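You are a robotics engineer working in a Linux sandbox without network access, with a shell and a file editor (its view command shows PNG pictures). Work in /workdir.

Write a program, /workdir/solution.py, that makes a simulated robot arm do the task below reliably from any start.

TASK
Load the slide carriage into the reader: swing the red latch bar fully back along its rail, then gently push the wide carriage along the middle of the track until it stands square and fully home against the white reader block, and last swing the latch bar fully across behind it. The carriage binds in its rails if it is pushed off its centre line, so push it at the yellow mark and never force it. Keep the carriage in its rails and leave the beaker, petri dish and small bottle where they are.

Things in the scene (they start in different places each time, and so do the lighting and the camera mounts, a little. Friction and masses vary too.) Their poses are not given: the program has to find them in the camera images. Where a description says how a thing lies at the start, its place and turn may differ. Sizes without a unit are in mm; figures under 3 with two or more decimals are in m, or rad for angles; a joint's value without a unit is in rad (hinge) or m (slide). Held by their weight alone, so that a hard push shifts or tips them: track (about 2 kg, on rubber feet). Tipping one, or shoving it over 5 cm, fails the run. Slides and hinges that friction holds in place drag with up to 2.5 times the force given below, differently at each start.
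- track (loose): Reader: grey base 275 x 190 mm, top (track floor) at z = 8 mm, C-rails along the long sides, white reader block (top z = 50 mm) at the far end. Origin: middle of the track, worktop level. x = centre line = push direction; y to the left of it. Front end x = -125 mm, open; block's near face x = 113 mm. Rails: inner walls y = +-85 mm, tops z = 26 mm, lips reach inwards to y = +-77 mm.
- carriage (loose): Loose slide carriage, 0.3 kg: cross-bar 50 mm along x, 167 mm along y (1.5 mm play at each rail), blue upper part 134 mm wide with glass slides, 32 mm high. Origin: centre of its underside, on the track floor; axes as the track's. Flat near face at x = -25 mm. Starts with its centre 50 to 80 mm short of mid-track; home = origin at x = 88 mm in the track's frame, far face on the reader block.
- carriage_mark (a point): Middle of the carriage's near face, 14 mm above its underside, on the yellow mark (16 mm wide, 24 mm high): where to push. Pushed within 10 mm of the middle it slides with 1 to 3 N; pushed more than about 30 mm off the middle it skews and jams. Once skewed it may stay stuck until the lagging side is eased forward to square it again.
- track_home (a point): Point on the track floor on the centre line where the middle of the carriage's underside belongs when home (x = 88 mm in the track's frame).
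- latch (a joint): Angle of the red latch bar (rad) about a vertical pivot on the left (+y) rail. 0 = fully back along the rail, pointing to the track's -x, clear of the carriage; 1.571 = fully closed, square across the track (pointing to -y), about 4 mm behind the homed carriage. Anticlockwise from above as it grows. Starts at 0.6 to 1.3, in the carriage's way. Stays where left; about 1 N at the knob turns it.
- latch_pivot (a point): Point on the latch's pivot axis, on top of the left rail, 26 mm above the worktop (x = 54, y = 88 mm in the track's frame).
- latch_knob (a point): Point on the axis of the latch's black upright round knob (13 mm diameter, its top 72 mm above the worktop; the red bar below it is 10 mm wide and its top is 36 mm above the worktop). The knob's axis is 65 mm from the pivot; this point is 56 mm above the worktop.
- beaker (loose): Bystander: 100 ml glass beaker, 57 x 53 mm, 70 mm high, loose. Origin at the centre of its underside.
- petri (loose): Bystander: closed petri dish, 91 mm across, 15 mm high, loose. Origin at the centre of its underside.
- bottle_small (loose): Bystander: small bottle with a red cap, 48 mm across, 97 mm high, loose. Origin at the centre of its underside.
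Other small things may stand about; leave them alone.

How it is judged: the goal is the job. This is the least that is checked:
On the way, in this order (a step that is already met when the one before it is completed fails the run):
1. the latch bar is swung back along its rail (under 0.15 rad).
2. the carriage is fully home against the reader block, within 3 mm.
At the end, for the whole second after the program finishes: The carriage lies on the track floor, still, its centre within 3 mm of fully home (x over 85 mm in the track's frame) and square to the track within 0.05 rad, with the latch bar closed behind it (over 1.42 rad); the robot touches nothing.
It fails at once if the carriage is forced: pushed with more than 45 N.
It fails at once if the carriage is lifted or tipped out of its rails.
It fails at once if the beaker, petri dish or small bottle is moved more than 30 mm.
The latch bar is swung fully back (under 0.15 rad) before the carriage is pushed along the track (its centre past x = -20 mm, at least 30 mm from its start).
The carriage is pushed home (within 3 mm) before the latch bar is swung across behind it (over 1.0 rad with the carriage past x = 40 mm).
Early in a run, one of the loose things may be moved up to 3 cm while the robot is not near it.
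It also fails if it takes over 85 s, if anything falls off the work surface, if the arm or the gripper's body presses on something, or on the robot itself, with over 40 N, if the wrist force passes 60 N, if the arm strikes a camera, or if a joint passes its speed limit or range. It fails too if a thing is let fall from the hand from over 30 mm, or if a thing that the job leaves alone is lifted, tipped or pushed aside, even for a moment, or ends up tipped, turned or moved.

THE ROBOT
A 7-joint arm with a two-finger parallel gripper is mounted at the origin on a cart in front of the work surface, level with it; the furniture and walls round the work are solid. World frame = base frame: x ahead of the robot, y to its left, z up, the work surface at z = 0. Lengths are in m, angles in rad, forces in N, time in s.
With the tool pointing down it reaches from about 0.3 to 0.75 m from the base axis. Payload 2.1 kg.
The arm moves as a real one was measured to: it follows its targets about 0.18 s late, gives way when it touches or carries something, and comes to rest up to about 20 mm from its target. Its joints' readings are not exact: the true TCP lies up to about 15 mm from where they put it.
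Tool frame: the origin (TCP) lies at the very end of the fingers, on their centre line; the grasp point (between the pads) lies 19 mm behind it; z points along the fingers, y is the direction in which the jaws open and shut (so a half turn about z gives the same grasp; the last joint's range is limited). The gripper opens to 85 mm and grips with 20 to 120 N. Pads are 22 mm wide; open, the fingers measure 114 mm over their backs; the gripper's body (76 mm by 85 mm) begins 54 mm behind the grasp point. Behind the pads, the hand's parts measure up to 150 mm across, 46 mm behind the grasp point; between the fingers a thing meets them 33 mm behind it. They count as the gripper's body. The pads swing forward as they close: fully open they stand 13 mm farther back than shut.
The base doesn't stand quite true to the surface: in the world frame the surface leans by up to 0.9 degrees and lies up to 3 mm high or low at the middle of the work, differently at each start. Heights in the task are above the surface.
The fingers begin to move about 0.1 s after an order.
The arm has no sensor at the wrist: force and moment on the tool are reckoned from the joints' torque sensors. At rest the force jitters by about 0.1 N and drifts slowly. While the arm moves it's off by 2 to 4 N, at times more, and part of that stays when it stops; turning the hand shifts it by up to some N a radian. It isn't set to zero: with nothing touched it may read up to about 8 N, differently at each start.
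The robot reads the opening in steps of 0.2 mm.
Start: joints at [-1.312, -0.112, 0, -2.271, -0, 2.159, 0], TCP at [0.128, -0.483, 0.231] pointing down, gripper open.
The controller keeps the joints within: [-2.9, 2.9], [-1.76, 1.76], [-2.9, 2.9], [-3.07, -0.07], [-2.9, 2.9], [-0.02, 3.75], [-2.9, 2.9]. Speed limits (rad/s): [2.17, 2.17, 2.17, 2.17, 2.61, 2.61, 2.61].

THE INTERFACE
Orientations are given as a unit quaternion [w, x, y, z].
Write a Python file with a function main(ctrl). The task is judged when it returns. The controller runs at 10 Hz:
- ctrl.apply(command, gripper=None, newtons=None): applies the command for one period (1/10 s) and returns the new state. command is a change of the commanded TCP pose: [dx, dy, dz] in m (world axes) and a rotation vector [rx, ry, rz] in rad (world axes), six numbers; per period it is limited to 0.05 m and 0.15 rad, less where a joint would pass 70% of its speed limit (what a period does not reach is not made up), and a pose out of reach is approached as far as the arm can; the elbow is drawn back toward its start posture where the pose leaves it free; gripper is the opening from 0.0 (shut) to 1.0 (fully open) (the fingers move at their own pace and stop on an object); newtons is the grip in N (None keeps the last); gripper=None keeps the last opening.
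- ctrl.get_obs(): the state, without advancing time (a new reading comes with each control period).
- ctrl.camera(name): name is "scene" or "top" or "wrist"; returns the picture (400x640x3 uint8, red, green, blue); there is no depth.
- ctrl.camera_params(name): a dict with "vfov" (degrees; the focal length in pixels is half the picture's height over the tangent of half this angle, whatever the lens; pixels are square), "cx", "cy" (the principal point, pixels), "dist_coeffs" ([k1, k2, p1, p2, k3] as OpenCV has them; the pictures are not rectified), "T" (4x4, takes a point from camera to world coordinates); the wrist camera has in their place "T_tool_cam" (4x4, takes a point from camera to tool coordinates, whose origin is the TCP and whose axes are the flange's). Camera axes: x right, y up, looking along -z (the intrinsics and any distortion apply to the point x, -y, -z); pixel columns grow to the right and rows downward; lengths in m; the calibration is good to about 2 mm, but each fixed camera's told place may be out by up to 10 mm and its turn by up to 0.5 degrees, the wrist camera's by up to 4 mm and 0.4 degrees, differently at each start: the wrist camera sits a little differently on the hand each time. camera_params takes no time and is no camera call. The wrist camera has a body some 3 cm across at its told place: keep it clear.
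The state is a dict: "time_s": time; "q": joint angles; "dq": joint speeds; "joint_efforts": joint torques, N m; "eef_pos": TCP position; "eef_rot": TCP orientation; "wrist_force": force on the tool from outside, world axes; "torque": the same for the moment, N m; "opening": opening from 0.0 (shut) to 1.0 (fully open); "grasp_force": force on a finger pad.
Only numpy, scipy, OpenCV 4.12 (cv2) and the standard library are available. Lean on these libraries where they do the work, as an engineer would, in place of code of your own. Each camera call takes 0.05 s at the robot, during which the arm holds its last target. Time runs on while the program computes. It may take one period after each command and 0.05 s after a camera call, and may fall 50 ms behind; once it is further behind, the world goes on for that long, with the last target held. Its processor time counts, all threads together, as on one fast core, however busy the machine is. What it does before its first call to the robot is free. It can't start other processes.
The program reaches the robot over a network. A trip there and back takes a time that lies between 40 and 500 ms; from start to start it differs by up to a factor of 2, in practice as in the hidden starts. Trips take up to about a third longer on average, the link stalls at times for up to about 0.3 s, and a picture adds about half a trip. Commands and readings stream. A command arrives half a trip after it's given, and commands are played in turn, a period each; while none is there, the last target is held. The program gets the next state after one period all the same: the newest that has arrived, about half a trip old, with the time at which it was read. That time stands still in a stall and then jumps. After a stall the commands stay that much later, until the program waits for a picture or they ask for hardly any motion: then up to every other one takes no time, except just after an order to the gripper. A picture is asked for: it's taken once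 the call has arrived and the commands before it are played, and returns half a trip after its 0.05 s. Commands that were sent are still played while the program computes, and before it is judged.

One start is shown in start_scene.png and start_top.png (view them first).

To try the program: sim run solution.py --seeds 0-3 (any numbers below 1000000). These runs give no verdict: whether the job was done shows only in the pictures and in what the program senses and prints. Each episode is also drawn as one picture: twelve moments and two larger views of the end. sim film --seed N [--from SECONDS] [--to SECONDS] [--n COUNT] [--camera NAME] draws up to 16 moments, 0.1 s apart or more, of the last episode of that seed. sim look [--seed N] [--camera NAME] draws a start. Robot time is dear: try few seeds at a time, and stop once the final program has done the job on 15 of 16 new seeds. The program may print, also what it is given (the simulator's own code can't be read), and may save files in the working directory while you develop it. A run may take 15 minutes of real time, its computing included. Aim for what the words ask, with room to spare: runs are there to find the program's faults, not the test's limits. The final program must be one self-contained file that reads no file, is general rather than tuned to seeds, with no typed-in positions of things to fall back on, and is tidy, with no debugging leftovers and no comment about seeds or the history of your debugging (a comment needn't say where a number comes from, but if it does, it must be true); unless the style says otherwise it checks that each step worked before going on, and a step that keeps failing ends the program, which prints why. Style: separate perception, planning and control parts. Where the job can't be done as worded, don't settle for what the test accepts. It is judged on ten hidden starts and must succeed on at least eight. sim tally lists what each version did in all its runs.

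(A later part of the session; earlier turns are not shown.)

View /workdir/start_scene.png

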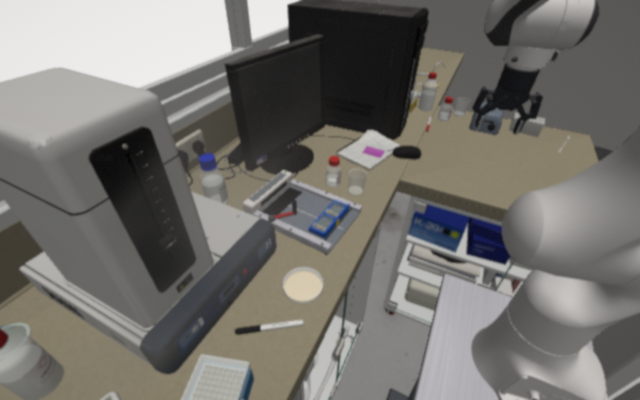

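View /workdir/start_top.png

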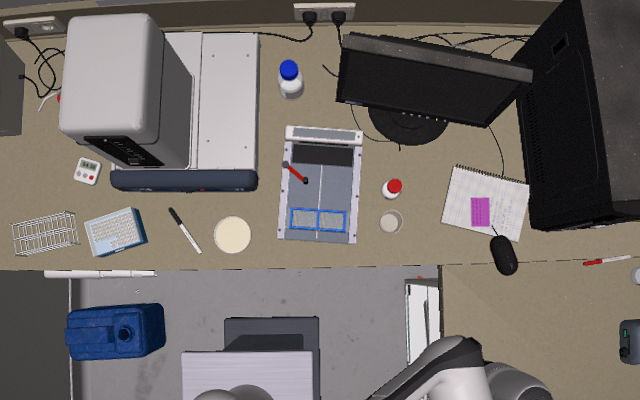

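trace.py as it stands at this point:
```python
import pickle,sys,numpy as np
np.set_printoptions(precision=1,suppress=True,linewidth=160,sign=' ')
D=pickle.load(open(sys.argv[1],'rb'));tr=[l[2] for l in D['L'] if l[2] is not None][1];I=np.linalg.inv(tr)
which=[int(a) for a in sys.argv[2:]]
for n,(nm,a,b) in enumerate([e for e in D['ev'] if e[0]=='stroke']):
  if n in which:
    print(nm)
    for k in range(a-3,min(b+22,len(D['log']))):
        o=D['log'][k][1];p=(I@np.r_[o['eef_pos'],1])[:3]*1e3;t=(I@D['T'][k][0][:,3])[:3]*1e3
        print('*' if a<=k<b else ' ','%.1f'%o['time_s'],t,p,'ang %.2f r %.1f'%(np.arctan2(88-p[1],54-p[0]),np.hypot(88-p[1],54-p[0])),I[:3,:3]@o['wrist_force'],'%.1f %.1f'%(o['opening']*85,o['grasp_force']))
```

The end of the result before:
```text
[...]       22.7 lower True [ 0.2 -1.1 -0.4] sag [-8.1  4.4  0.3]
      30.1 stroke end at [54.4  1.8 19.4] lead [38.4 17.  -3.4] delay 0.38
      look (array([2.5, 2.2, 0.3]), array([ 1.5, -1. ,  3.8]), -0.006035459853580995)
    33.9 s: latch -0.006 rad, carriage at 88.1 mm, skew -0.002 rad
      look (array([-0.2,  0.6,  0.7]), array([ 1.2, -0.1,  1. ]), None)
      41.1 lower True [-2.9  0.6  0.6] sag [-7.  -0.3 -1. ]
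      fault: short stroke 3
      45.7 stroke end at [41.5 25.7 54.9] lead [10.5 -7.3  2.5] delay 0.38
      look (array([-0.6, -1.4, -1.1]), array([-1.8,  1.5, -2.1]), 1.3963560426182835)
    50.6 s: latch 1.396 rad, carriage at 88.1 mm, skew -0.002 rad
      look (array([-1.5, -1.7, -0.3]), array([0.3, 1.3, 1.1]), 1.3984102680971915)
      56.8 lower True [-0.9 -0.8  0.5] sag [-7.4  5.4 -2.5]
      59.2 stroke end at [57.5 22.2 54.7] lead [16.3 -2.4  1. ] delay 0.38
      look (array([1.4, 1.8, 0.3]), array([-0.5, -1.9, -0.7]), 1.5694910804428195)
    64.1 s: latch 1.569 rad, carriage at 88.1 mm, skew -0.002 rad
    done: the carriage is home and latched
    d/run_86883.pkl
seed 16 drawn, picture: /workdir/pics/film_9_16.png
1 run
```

```bash
cd /workdir; sed -i "s/'ang %.2f r %.1f'%(np.arctan2(88-p\[1\],54-p\[0\]),np.hypot(88-p\[1\],54-p\[0\]))/'sag',I[:3,:3]@D['T'][k][1]*1e3/" trace.py; python3 trace.py d/run_33415.pkl 1 | grep '^\*'; echo; python3 trace.py d/run_86883.pkl 1 | grep '^\*'
```

```text
* 23.0 [-127.9   -0.1   19.2] [-130.     0.9   19.6] sag [-5.   4.9  0.6] [-0.1  1.  -0.5] 0.0 0.0
* 23.1 [-126.3   -0.1   19.2] [-129.9    0.9   19.7] sag [-5.   5.1  0.7] [-0.2  1.7 -1. ] 0.0 0.0
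* 23.2 [-123.9   -0.1   19.2] [-129.6    0.9   19.7] sag [-5.   5.2  0.8] [-0.7  0.2 -1. ] 0.0 0.0
* 23.3 [-120.9   -0.1   19.2] [-128.8    0.9   20. ] sag [-5.   5.3  1. ] [-0.7  0.9 -1.8] 0.0 0.0
* 23.4 [-117.9   -0.1   19.2] [-127.2    0.7   20.3] sag [-5.   5.4  1.2] [-1.3 -0.2 -0.5] 0.0 0.0
* 23.5 [-114.9   -0.1   19.2] [-124.8    0.4   20.4] sag [-5.   5.3  1.5] [-0.9  1.4  0.3] 0.0 0.0
* 23.6 [-111.9   -0.1   19.2] [-122.    -0.1   20.4] sag [-5.   5.2  1.6] [-1.2  2.7  1.1] 0.0 0.0
* 23.7 [-108.9   -0.1   19.2] [-119.5   -0.7   20.2] sag [-5.   5.   1.7] [-0.9  1.7  0.6] 0.0 0.0
* 23.8 [-105.9   -0.1   19.2] [-116.5   -1.4   19.9] sag [-5.   4.7  1.7] [-1.4  3.4 -0.5] 0.0 0.0
* 23.9 [-102.9   -0.1   19.2] [-113.8   -2.    19.5] sag [-5.   4.2  1.7] [-0.2  2.   0.3] 0.0 0.0
* 24.0 [-99.9  -0.2  19.2] [-111.    -2.5   19.2] sag [-5.   3.8  1.6] [-3.7  0.9  0.5] 0.0 0.8
* 24.1 [-96.9  -0.2  19.2] [-109.    -2.9   19.1] sag [-5.   3.3  1.6] [-1.9  0.6  0.4] 0.0 0.6
* 24.2 [-93.9  -0.2  19.2] [-107.1   -3.1   19.1] sag [-5.   2.9  1.6] [-2.   1.4  0.7] 0.0 0.6
* 24.3 [-90.9  -0.2  19.2] [-104.6   -3.3   19.1] sag [-5.   2.4  1.6] [-2.6  1.2  0.2] 0.0 0.5
* 24.4 [-87.9  -0.2  19.2] [-101.6   -3.3   19.1] sag [-5.   1.9  1.6] [-2.3  0.8  1.6] 0.0 0.6
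* 24.5 [-84.9  -0.2  19.2] [-98.6  -3.3  19.1] sag [-5.   1.5  1.6] [-2.   1.   1.3] 0.0 0.6
* 24.6 [-81.9  -0.2  19.2] [-95.5  -3.1  19.1] sag [-5.   1.1  1.5] [-2.3  2.3  1. ] 0.0 0.6
* 24.7 [-78.9  -0.2  19.2] [-92.3  -2.8  19.1] sag [-5.   0.8  1.5] [-1.2  0.3  0.7] 0.0 0.6
* 24.8 [-75.9  -0.2  19.2] [-89.6  -2.9  19.1] sag [-5.   0.4  1.5] [-2.5  0.3  1.8] -0.0 0.9
* 24.9 [-72.9  -0.2  19.2] [-87.   -3.5  19. ] sag [-5.  -0.2  1.5] [-2.4  1.5  1.1] -0.0 0.8
* 25.0 [-69.9  -0.3  19.2] [-84.1  -3.8  19.1] sag [-5.  -0.9  1.5] [-2.8 -0.3 -0.3] -0.0 1.1
* 25.1 [-66.9  -0.3  19.2] [-81.7  -4.5  18.9] sag [-5.  -1.7  1.4] [-3.9  0.6  3.5] -0.0 1.5
* 25.2 [-63.9  -0.3  19.2] [-79.2  -4.3  19.1] sag [-5.  -2.3  1.4] [-4.1 -1.8  1.2] -0.0 1.7
* 25.3 [-60.9  -0.3  19.2] [-77.3  -4.5  18.9] sag [-5.  -2.9  1.4] [-5.7  0.2  1.3] -0.0 1.9
* 25.4 [-57.9  -0.3  19.2] [-74.6  -4.4  19.1] sag [-5.  -3.4  1.4] [-5.2 -1.   0.7] -0.0 2.2
* 25.5 [-54.9  -0.3  19.2] [-72.4  -4.4  19. ] sag [-5.  -4.   1.4] [-5.1 -1.3  0.4] -0.0 2.0
* 25.6 [-51.9  -0.3  19.2] [-69.9  -4.5  19. ] sag [-5.  -4.6  1.3] [-6.8 -1.7  2. ] -0.0 2.5
* 25.7 [-48.9  -0.3  19.2] [-67.3  -4.4  19.1] sag [-5.  -5.3  1.3] [-6.1 -4.8  2.4] -0.0 2.6
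* 25.8 [-45.9  -0.3  19.2] [-64.9  -4.5  19. ] sag [-5.  -5.9  1.3] [-6.1 -2.5  1.8] -0.0 2.6
* 25.9 [-42.9  -0.3  19.2] [-62.4  -4.5  19. ] sag [-5.  -6.5  1.2] [-7.  -2.2  1.3] -0.0 2.9
* 26.0 [-39.9  -0.4  19.2] [-60.1  -4.5  19. ] sag [-5.  -7.1  1.2] [-8.1 -2.6  1.9] -0.0 3.0
* 26.1 [-36.9  -0.4  19.2] [-57.5  -4.5  19. ] sag [-5.  -7.7  1.2] [-6.3 -3.6  2.7] -0.0 3.1
* 26.2 [-33.9  -0.4  19.2] [-55.   -4.6  19. ] sag [-5.  -8.4  1.2] [-7.5 -3.6  2.1] -0.0 3.3
* 26.3 [-30.9  -0.4  19.2] [-52.6  -4.6  19.1] sag [-5.  -9.   1.2] [-6.3 -4.3  2. ] -0.0 3.4
* 26.4 [-27.9  -0.4  19.2] [-50.4  -4.6  19.1] sag [-5.  -9.6  1.2] [-7.4 -3.4  0.2] -0.0 3.5
* 26.5 [-24.9  -0.4  19.2] [-47.8  -4.6  19. ] sag [ -5.  -10.2   1.1] [-8.  -3.   1.1] -0.0 3.7
* 26.6 [-21.9  -0.4  19.2] [-45.4  -4.7  19.1] sag [ -5.  -10.9   1.1] [-7.7 -4.3  2. ] -0.0 3.9
* 26.7 [-18.9  -0.4  19.2] [-43.2  -4.7  19.1] sag [ -5.  -11.5   1.1] [-9.3 -5.4  2.8] -0.0 4.0
* 26.8 [-15.9  -0.4  19.2] [-40.8  -4.7  19.1] sag [ -5.  -12.2   1.1] [-10.1  -5.3   1.8] -0.0 4.2
* 26.9 [-12.9  -0.4  19.2] [-38.3  -4.7  19.1] sag [ -5.  -12.8   1.1] [-9.8 -5.7  1.5] -0.0 4.3
* 27.0 [-9.9 -0.4 19.2] [-36.1  -4.8  19.1] sag [ -5.  -13.4   1.1] [-11.   -5.2   1.8] -0.0 4.5
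* 27.1 [-6.9 -0.5 19.2] [-33.8  -4.8  19.1] sag [ -5.  -14.1   1.1] [-11.1  -4.4   3.4] -0.0 4.6
* 27.2 [-3.9 -0.5 19.2] [-31.2  -4.8  19.1] sag [ -5.  -14.7   1.1] [-10.   -5.    3.1] -0.0 4.8
* 27.3 [-0.9 -0.5 19.2] [-28.9  -4.8  19.1] sag [ -5.  -15.4   1.1] [-10.3  -6.3   2.8] -0.0 5.0
* 27.4 [ 2.1 -0.5 19.2] [-26.6  -4.9  19.1] sag [ -5.  -16.1   1.1] [-10.5  -6.2   3.2] -0.0 5.1
* 27.5 [ 5.1 -0.5 19.2] [-24.2  -4.9  19.2] sag [ -5.  -16.7   1.1] [-11.3  -7.6   2.1] -0.0 5.3
* 27.6 [ 8.1 -0.5 19.2] [-21.9  -4.9  19.2] sag [ -5.  -17.4   1.1] [-11.   -5.9   2.2] -0.0 5.5
* 27.7 [11.1 -0.5 19.2] [-19.7  -4.9  19.2] sag [ -5. -18.   1.] [-11.6  -6.6   3.6] -0.0 5.7
* 27.8 [14.1 -0.5 19.2] [-17.4  -5.   19.2] sag [ -5.  -18.7   1.1] [-12.4  -7.4   1.1] -0.0 5.9
* 27.9 [17.1 -0.5 19.2] [-15.1  -5.   19.2] sag [ -5.  -19.4   1.1] [-12.   -8.    2.3] -0.0 6.0
* 28.0 [20.1 -0.5 19.2] [-12.9  -5.1  19.2] sag [ -5.  -20.1   1.1] [-12.   -8.    1.9] -0.0 6.2
* 28.1 [23.1 -0.6 19.2] [-10.6  -5.1  19.2] sag [ -5.1 -20.7   1.1] [-13.9  -8.1   3.8] -0.0 6.4
* 28.2 [26.1 -0.6 19.2] [-8.4 -5.2 19.3] sag [ -5.1 -21.4   1.1] [-13.8  -9.2   3.8] -0.0 6.6
* 28.3 [29.1 -0.6 19.2] [-6.2 -5.1 19.3] sag [ -5.1 -22.1   1.1] [-14.4  -9.1   3.4] -0.0 6.8
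* 28.4 [32.1 -0.6 19.2] [-4.  -5.2 19.3] sag [ -5.1 -22.8   1.1] [-15.1  -8.6   3. ] -0.0 7.0
* 28.5 [35.1 -0.6 19.2] [-1.6 -4.8 19.3] sag [ -5.1 -23.4   1.1] [-14.6  -7.8   2.7] -0.0 6.6
* 28.6 [38.1 -0.6 19.2] [ 2.1 -3.2 19.3] sag [ -5.1 -23.4   1.2] [-13.1  -7.7   3.8] -0.0 6.3
* 28.7 [41.1 -0.6 19.2] [ 6.4 -1.3 19.3] sag [ -5.1 -23.    1.2] [-13.8  -8.3   2.5] -0.0 6.2
* 28.8 [43.7 -0.6 19.2] [ 10.3   0.2  19.4] sag [ -5.1 -22.5   1.2] [-12.5  -6.8   2.8] -0.0 6.2
* 28.9 [45.8 -0.6 19.2] [ 13.6   1.   19.4] sag [ -5.1 -22.    1.3] [-12.8  -6.5   2.8] -0.0 6.2
* 29.0 [47.6 -0.6 19.2] [ 16.2   1.1  19.4] sag [ -5.1 -21.9   1.3] [-12.9  -7.4   4.2] -0.0 6.0
* 29.1 [49.1 -0.6 19.2] [ 19.4   1.   19.4] sag [ -5.1 -21.8   1.3] [-11.9  -8.1   3.8] -0.0 5.7
* 29.2 [50.2 -0.6 19.2] [ 22.1   1.   19.4] sag [ -5.1 -21.7   1.3] [-10.3  -6.2   1.9] -0.0 5.6
* 29.3 [51.  -0.6 19.2] [ 24.8   0.9  19.4] sag [ -5.1 -21.5   1.4] [-10.9  -6.7   2.8] -0.0 5.5
* 29.4 [51.8 -0.7 19.2] [ 26.6   0.9  19.4] sag [ -5.1 -21.2   1.4] [-11.5  -6.4   3.6] -0.0 5.5
* 29.5 [52.6 -0.7 19.2] [ 28.    0.8  19.4] sag [ -5.1 -20.9   1.4] [-10.9  -6.6   2.5] -0.0 5.5
* 29.6 [53.4 -0.7 19.2] [ 29.1   0.8  19.4] sag [ -5.1 -20.8   1.5] [-10.6  -5.5   4.7] -0.0 5.4
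* 29.7 [54.2 -0.7 19.2] [ 30.1   0.8  19.4] sag [ -5.1 -20.6   1.5] [-11.   -5.2   5.2] -0.0 5.3
* 29.8 [55.  -0.7 19.2] [ 31.1   0.8  19.4] sag [ -5.1 -20.4   1.5] [-10.   -6.6   4. ] -0.0 5.2
* 29.9 [55.8 -0.7 19.2] [ 32.2   0.7  19.4] sag [ -5.  -20.2   1.5] [-10.5  -4.2   3.7] -0.0 5.1
* 30.0 [56.6 -0.7 19.2] [ 33.2   0.7  19.4] sag [ -5.  -20.    1.6] [-10.4  -4.8   3.3] -0.0 5.1
* 30.1 [57.4 -0.7 19.2] [ 34.3   0.7  19.4] sag [ -5.  -19.8   1.6] [-11.7  -3.6   2.9] -0.0 5.0
* 30.2 [58.2 -0.7 19.2] [ 35.3   0.7  19.4] sag [ -5.  -19.7   1.6] [-10.6  -3.9   2.1] -0.0 5.0
* 30.3 [59.  -0.7 19.2] [ 36.3   0.6  19.4] sag [ -5.  -19.5   1.6] [-10.  -5.   3.] -0.0 4.9
* 30.4 [55.5 -0.5 19.2] [ 37.3   0.6  19.4] sag [ -0.1 -19.5   1.6] [-10.4  -5.3   3.9] -0.0 4.9
* 30.5 [47.7 -0.  19.3] [ 38.2   0.6  19.4] sag [ -0.1 -19.5   1.6] [-10.9  -4.9   4.5] -0.0 4.8
* 30.6 [ 39.8   0.4  19.3] [ 38.3   0.6  19.3] sag [ -0.1 -19.5   1.6] [-10.8  -5.2   5.1] -0.0 4.4
* 30.7 [ 36.3   0.6  19.4] [ 38.1   0.7  19.2] sag [ -0.1 -19.5   1.6] [-8.8 -6.   5.5] -0.0 3.4

* 22.8 [-110.3    0.4   19.9] [-110.3   -0.5   19.7] sag [-8.8  2.6  0.4] [ 3.8  3.1  1. ] 0.0 0.0
* 22.9 [-108.7    0.4   19.9] [-110.1   -0.5   19.8] sag [-8.8  2.3  0.4] [ 3.4  3.5  0.8] 0.0 0.0
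* 23.0 [-106.3    0.4   19.9] [-109.9   -0.6   19.9] sag [-8.8  2.2  0.5] [ 2.9  3.5  1. ] 0.0 0.0
* 23.1 [-103.3    0.4   19.9] [-109.2   -0.6   20.2] sag [-8.8  2.   0.6] [ 3.5  3.   2.5] 0.0 0.0
* 23.1 [-100.3    0.4   19.9] [-107.8   -0.6   20.7] sag [-8.8  1.9  0.9] [ 3.4  3.8  2.5] 0.0 0.0
* 23.3 [-97.3   0.4  19.9] [-105.2   -0.6   21.2] sag [-8.8  1.8  1.2] [ 5.1  2.3  2.3] 0.0 0.0
* 23.4 [-94.3   0.4  19.9] [-102.2   -0.7   21.4] sag [-8.8  1.6  1.4] [ 4.4  2.9  0.8] 0.0 0.0
* 23.5 [-91.3   0.4  19.9] [-98.9  -0.9  21.3] sag [-8.8  1.3  1.6] [ 5.   2.5  2.6] 0.0 0.0
* 23.6 [-88.3   0.4  19.9] [-96.   -1.2  20.9] sag [-8.8  1.   1.6] [ 2.5  2.3  3.1] 0.0 0.7
* 23.7 [-85.3   0.4  19.9] [-93.2  -1.4  20.7] sag [-8.8  0.7  1.6] [ 3.8  2.7  4. ] 0.0 0.7
* 23.8 [-82.3   0.4  19.9] [-90.5  -1.6  20.7] sag [-8.8  0.4  1.7] [ 2.4  3.1  5.1] 0.0 0.7
* 23.9 [-79.3   0.4  19.9] [-87.7  -1.7  20.6] sag [-8.8  0.1  1.8] [ 3.   3.   3.5] 0.0 0.7
* 24.0 [-76.3   0.4  19.9] [-84.8  -1.8  20.6] sag [-8.8 -0.3  2. ] [ 2.5  2.6  2.5] 0.0 0.7
* 24.1 [-73.3   0.4  20. ] [-81.8  -1.9  20.6] sag [-8.8 -0.6  2.1] [ 1.9  1.8  4.6] 0.0 0.7
* 24.2 [-70.3   0.4  20. ] [-78.8  -1.9  20.6] sag [-8.8 -1.   2.1] [ 2.8  2.1  5.3] 0.0 0.7
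* 24.2 [-67.3   0.4  20. ] [-76.   -2.   20.6] sag [-8.8 -1.3  2.2] [ 2.7  3.   4.8] 0.0 0.7
* 24.4 [-64.3   0.4  20. ] [-73.   -2.   20.5] sag [-8.8 -1.6  2.3] [ 2.2  2.3  4. ] -0.0 0.7
* 24.4 [-61.3   0.4  20. ] [-70.1  -1.9  20.5] sag [-8.8 -2.   2.3] [ 1.8  2.8  3.5] -0.0 0.7
* 24.6 [-58.3   0.3  20. ] [-67.1  -1.6  20.5] sag [-8.8 -2.2  2.4] [ 1.4  2.   3.4] -0.0 1.0
* 24.7 [-55.3   0.3  20. ] [-64.3  -1.8  20.5] sag [-8.8 -2.5  2.5] [ 1.2  2.1  4.7] -0.0 1.1
* 24.8 [-52.3   0.3  20. ] [-61.7  -2.   20.5] sag [-8.8 -2.9  2.6] [ 2.7  3.2  4.4] -0.0 1.1
* 24.9 [-49.3   0.3  20. ] [-59.3  -2.2  20.5] sag [-8.8 -3.4  2.6] [ 1.5  2.3  4.6] -0.0 1.2
* 25.0 [-46.3   0.3  20. ] [-56.3  -2.4  20.4] sag [-8.8 -3.8  2.7] [ 1.   0.6  3.7] -0.0 1.3
* 25.1 [-43.3   0.3  20. ] [-53.8  -2.6  20.4] sag [-8.8 -4.3  2.8] [-0.1  0.4  4.9] -0.0 1.4
* 25.2 [-40.3   0.3  20. ] [-50.9  -2.8  20.4] sag [-8.8 -4.8  2.8] [ 0.9 -0.2  5.7] -0.0 1.6
* 25.2 [-37.3   0.3  20. ] [-48.6  -3.1  20.4] sag [-8.8 -5.3  2.9] [ 0.7 -0.8  4.7] -0.0 1.7
* 25.4 [-34.3   0.3  20. ] [-46.1  -3.3  20.4] sag [-8.8 -5.9  2.9] [-0.7 -2.1  5.2] -0.0 2.0
* 25.5 [-31.3   0.3  20. ] [-43.5  -3.8  20.4] sag [-8.8 -6.6  3. ] [-1.9 -1.8  6.7] -0.0 2.2
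* 25.6 [-28.3   0.3  20. ] [-41.4  -3.9  20.4] sag [-8.8 -7.3  3. ] [-0.1 -0.6  5. ] -0.0 2.5
* 25.6 [-25.3   0.3  20. ] [-39.6  -4.   20.4] sag [-8.8 -7.9  3.1] [-1.5 -1.6  5.6] -0.0 2.7
* 25.8 [-22.3   0.3  20. ] [-37.4  -4.   20.4] sag [-8.8 -8.5  3.2] [-1.4 -2.1  6.3] -0.0 2.8
* 25.9 [-19.3   0.3  20. ] [-34.8  -4.1  20.4] sag [-8.8 -9.2  3.2] [-2.1 -1.4  4.9] -0.0 3.0
* 26.0 [-16.3   0.3  20.1] [-32.3  -4.1  20.4] sag [-8.8 -9.8  3.3] [-1.7 -1.5  6.3] -0.0 3.1
* 26.1 [-13.3   0.3  20.1] [-29.8  -4.1  20.4] sag [ -8.8 -10.5   3.3] [-1.  -3.   5.8] -0.0 3.3
* 26.2 [-10.3   0.3  20.1] [-27.3  -4.2  20.4] sag [ -8.8 -11.1   3.4] [-2.  -2.5  6.1] -0.0 3.4
* 26.3 [-7.3  0.3 20.1] [-24.7  -4.2  20.4] sag [ -8.8 -11.8   3.4] [-2.5 -2.6  6.2] -0.0 3.5
* 26.4 [-4.3  0.3 20.1] [-22.2  -4.3  20.4] sag [ -8.8 -12.5   3.5] [-2.7 -3.   5.5] -0.0 3.7
* 26.5 [-1.3  0.2 20.1] [-19.6  -4.3  20.4] sag [ -8.8 -13.1   3.5] [-4.4 -3.2  6.1] -0.0 3.8
* 26.6 [  1.7   0.2  20.1] [-17.3  -4.4  20.4] sag [ -8.8 -13.8   3.6] [-4.  -3.5  6.5] -0.0 3.9
* 26.7 [  4.7   0.2  20.1] [-14.6  -4.4  20.4] sag [ -8.8 -14.5   3.6] [-3.4 -3.5  6.9] -0.0 4.1
* 26.8 [  7.7   0.2  20.1] [-12.1  -4.4  20.4] sag [ -8.8 -15.2   3.7] [-2.1 -3.5  7.5] -0.0 4.2
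* 26.9 [ 10.7   0.2  20.1] [-9.8 -4.5 20.4] sag [ -8.8 -15.9   3.7] [-1.7 -4.1  8.8] -0.0 4.3
* 26.9 [ 13.7   0.2  20.1] [-7.3 -4.5 20.4] sag [ -8.8 -16.6   3.8] [-3.3 -4.7  8.7] -0.0 4.5
* 27.1 [ 16.7   0.2  20.1] [-4.8 -4.6 20.4] sag [ -8.8 -17.3   3.8] [-4.7 -5.3  8.1] -0.0 4.6
* 27.2 [ 19.7   0.2  20.1] [-2.1 -4.6 20.4] sag [ -8.8 -18.    3.9] [-5.7 -5.4  8.8] -0.0 4.8
* 27.3 [ 22.7   0.2  20.1] [ 0.4 -4.6 20.4] sag [ -8.8 -18.8   3.9] [-5.7 -6.4  9.3] -0.0 4.9
* 27.4 [ 25.7   0.2  20.1] [ 2.9 -4.7 20.4] sag [ -8.8 -19.5   4. ] [-6.  -6.4  8.1] -0.0 5.0
* 27.5 [ 28.7   0.2  20.1] [ 5.4 -4.7 20.5] sag [ -8.8 -20.2   4. ] [-5.3 -6.1  8.5] -0.0 5.2
* 27.6 [ 31.7   0.2  20.1] [ 7.6 -4.8 20.5] sag [ -8.8 -21.    4.1] [-6.3 -6.5  8.8] -0.0 5.3
* 27.7 [ 34.7   0.2  20.1] [10.3 -4.8 20.5] sag [ -8.8 -21.7   4.2] [-6.3 -7.6  7. ] -0.0 5.5
* 27.8 [ 37.7   0.2  20.2] [12.6 -4.9 20.5] sag [ -8.8 -22.4   4.2] [-6.2 -6.5  9.4] -0.0 5.6
* 27.9 [ 40.7   0.2  20.2] [15.  -4.9 20.5] sag [ -8.8 -23.2   4.3] [-5.3 -7.4  9.6] -0.0 5.8
* 28.0 [ 43.7   0.2  20.2] [17.7 -5.  20.5] sag [ -8.8 -24.    4.3] [-6.3 -8.7  8.4] -0.0 6.0
* 28.1 [ 46.7   0.2  20.2] [20.1 -5.  20.5] sag [ -8.8 -24.7   4.4] [-7.5 -7.5  8.8] -0.0 6.1
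* 28.2 [ 49.7   0.2  20.2] [22.5 -5.  20.5] sag [ -8.8 -25.5   4.4] [-7.7 -7.7  9.3] -0.0 6.3
* 28.2 [ 52.7   0.2  20.2] [24.8 -5.1 20.5] sag [ -8.8 -26.3   4.5] [-8.8 -7.9 10.9] -0.0 6.4
* 28.4 [ 55.6   0.1  20.2] [27.4 -5.1 20.6] sag [ -8.8 -27.1   4.6] [-7.9 -8.6 10.1] -0.0 6.6
* 28.4 [ 58.3   0.1  20.2] [29.6 -5.2 20.5] sag [ -9.  -27.2   4.6] [-8.9 -8.6 10.4] -0.0 6.8
* 28.6 [ 60.8   0.1  20.2] [32.2 -5.2 20.6] sag [ -9.2 -27.2   4.7] [-10.2  -9.2  10.3] -0.0 7.0
* 28.7 [ 63.    0.1  20.2] [34.5 -5.3 20.6] sag [ -9.4 -27.3   4.8] [-9.6 -8.3  9.6] -0.0 7.1
* 28.8 [ 64.9   0.1  20.2] [36.7 -5.3 20.6] sag [ -9.7 -27.3   4.9] [-8.7 -9.  10.6] -0.0 7.2
* 28.9 [ 66.6   0.1  20.2] [39.  -5.4 20.6] sag [-10.  -27.4   5. ] [-10.   -9.5  10.6] -0.0 7.3
* 29.0 [ 68.1   0.1  20.2] [41.2 -5.4 20.6] sag [-10.3 -27.5   5. ] [-9.6 -9.5 10.2] -0.0 7.3
* 29.1 [ 69.3   0.1  20.2] [43.4 -5.5 20.6] sag [-10.7 -27.5   5.1] [-9.9 -9.6 10.8] -0.0 7.3
* 29.1 [ 70.3   0.1  20.2] [45.3 -5.5 20.6] sag [-11.  -27.6   5.2] [-8.9 -8.8 10.9] -0.0 7.3
* 29.3 [ 71.1   0.1  20.2] [47.  -5.2 20.6] sag [-11.3 -27.6   5.3] [-9.9 -8.2 10.7] -0.0 7.5
* 29.4 [ 71.9   0.1  20.2] [49.8 -3.7 20.5] sag [-11.6 -27.7   5.3] [-3.4 -5.8  6.7] -0.0 4.1
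* 29.4 [ 72.7   0.1  20.2] [ 53.9   0.2  19.6] sag [-11.6 -27.6   5. ] [-8.  -7.2 12.3] -0.0 6.5
* 29.5 [ 73.5   0.1  20.2] [ 55.1   1.9  19.3] sag [-11.6 -26.9   4.7] [-8.8 -6.8 10.4] -0.0 6.3
* 29.6 [ 74.3   0.1  20.2] [ 55.2   2.   19.3] sag [-11.6 -26.5   4.6] [-9.4 -7.2 10.5] -0.0 6.4
* 29.8 [ 75.1   0.1  20.2] [ 55.2   2.   19.3] sag [-11.6 -26.2   4.5] [-9.8 -7.5 10.4] -0.0 6.6
* 29.9 [ 75.9   0.1  20.2] [ 55.3   2.   19.4] sag [-11.6 -26.1   4.5] [-10.9  -7.8  10.9] -0.0 6.8
* 29.9 [ 76.7   0.1  20.2] [ 55.3   2.   19.4] sag [-11.6 -25.9   4.4] [-10.8  -7.9  10.8] -0.0 6.9
* 30.1 [ 77.5   0.1  20.2] [ 55.3   2.   19.4] sag [-11.6 -25.6   4.3] [-10.7  -7.7  10.4] -0.0 7.1
* 30.1 [ 78.3   0.1  20.2] [ 55.3   2.   19.5] sag [-11.6 -25.3   4.1] [-11.7  -8.1  10.9] -0.0 7.3
* 30.3 [ 74.7   0.4  20.1] [ 55.3   1.9  19.5] sag [ -0.1 -25.3   4.2] [-12.1  -8.2  10.3] -0.0 7.5
* 30.4 [ 66.8   1.   19.8] [ 55.3   1.9  19.5] sag [ -0.1 -25.3   4.2] [-12.1  -8.5  10.8] -0.0 7.6
* 30.5 [ 58.9   1.7  19.6] [ 55.    1.9  19.3] sag [ -0.1 -25.3   4.2] [-9.1 -7.9 11.8] -0.0 5.9
* 30.6 [ 55.3   2.   19.5] [ 54.9   2.3  18.8] sag [ -0.1 -25.3   4.2] [-6.8 -5.7 10.9] -0.0 4.7
```

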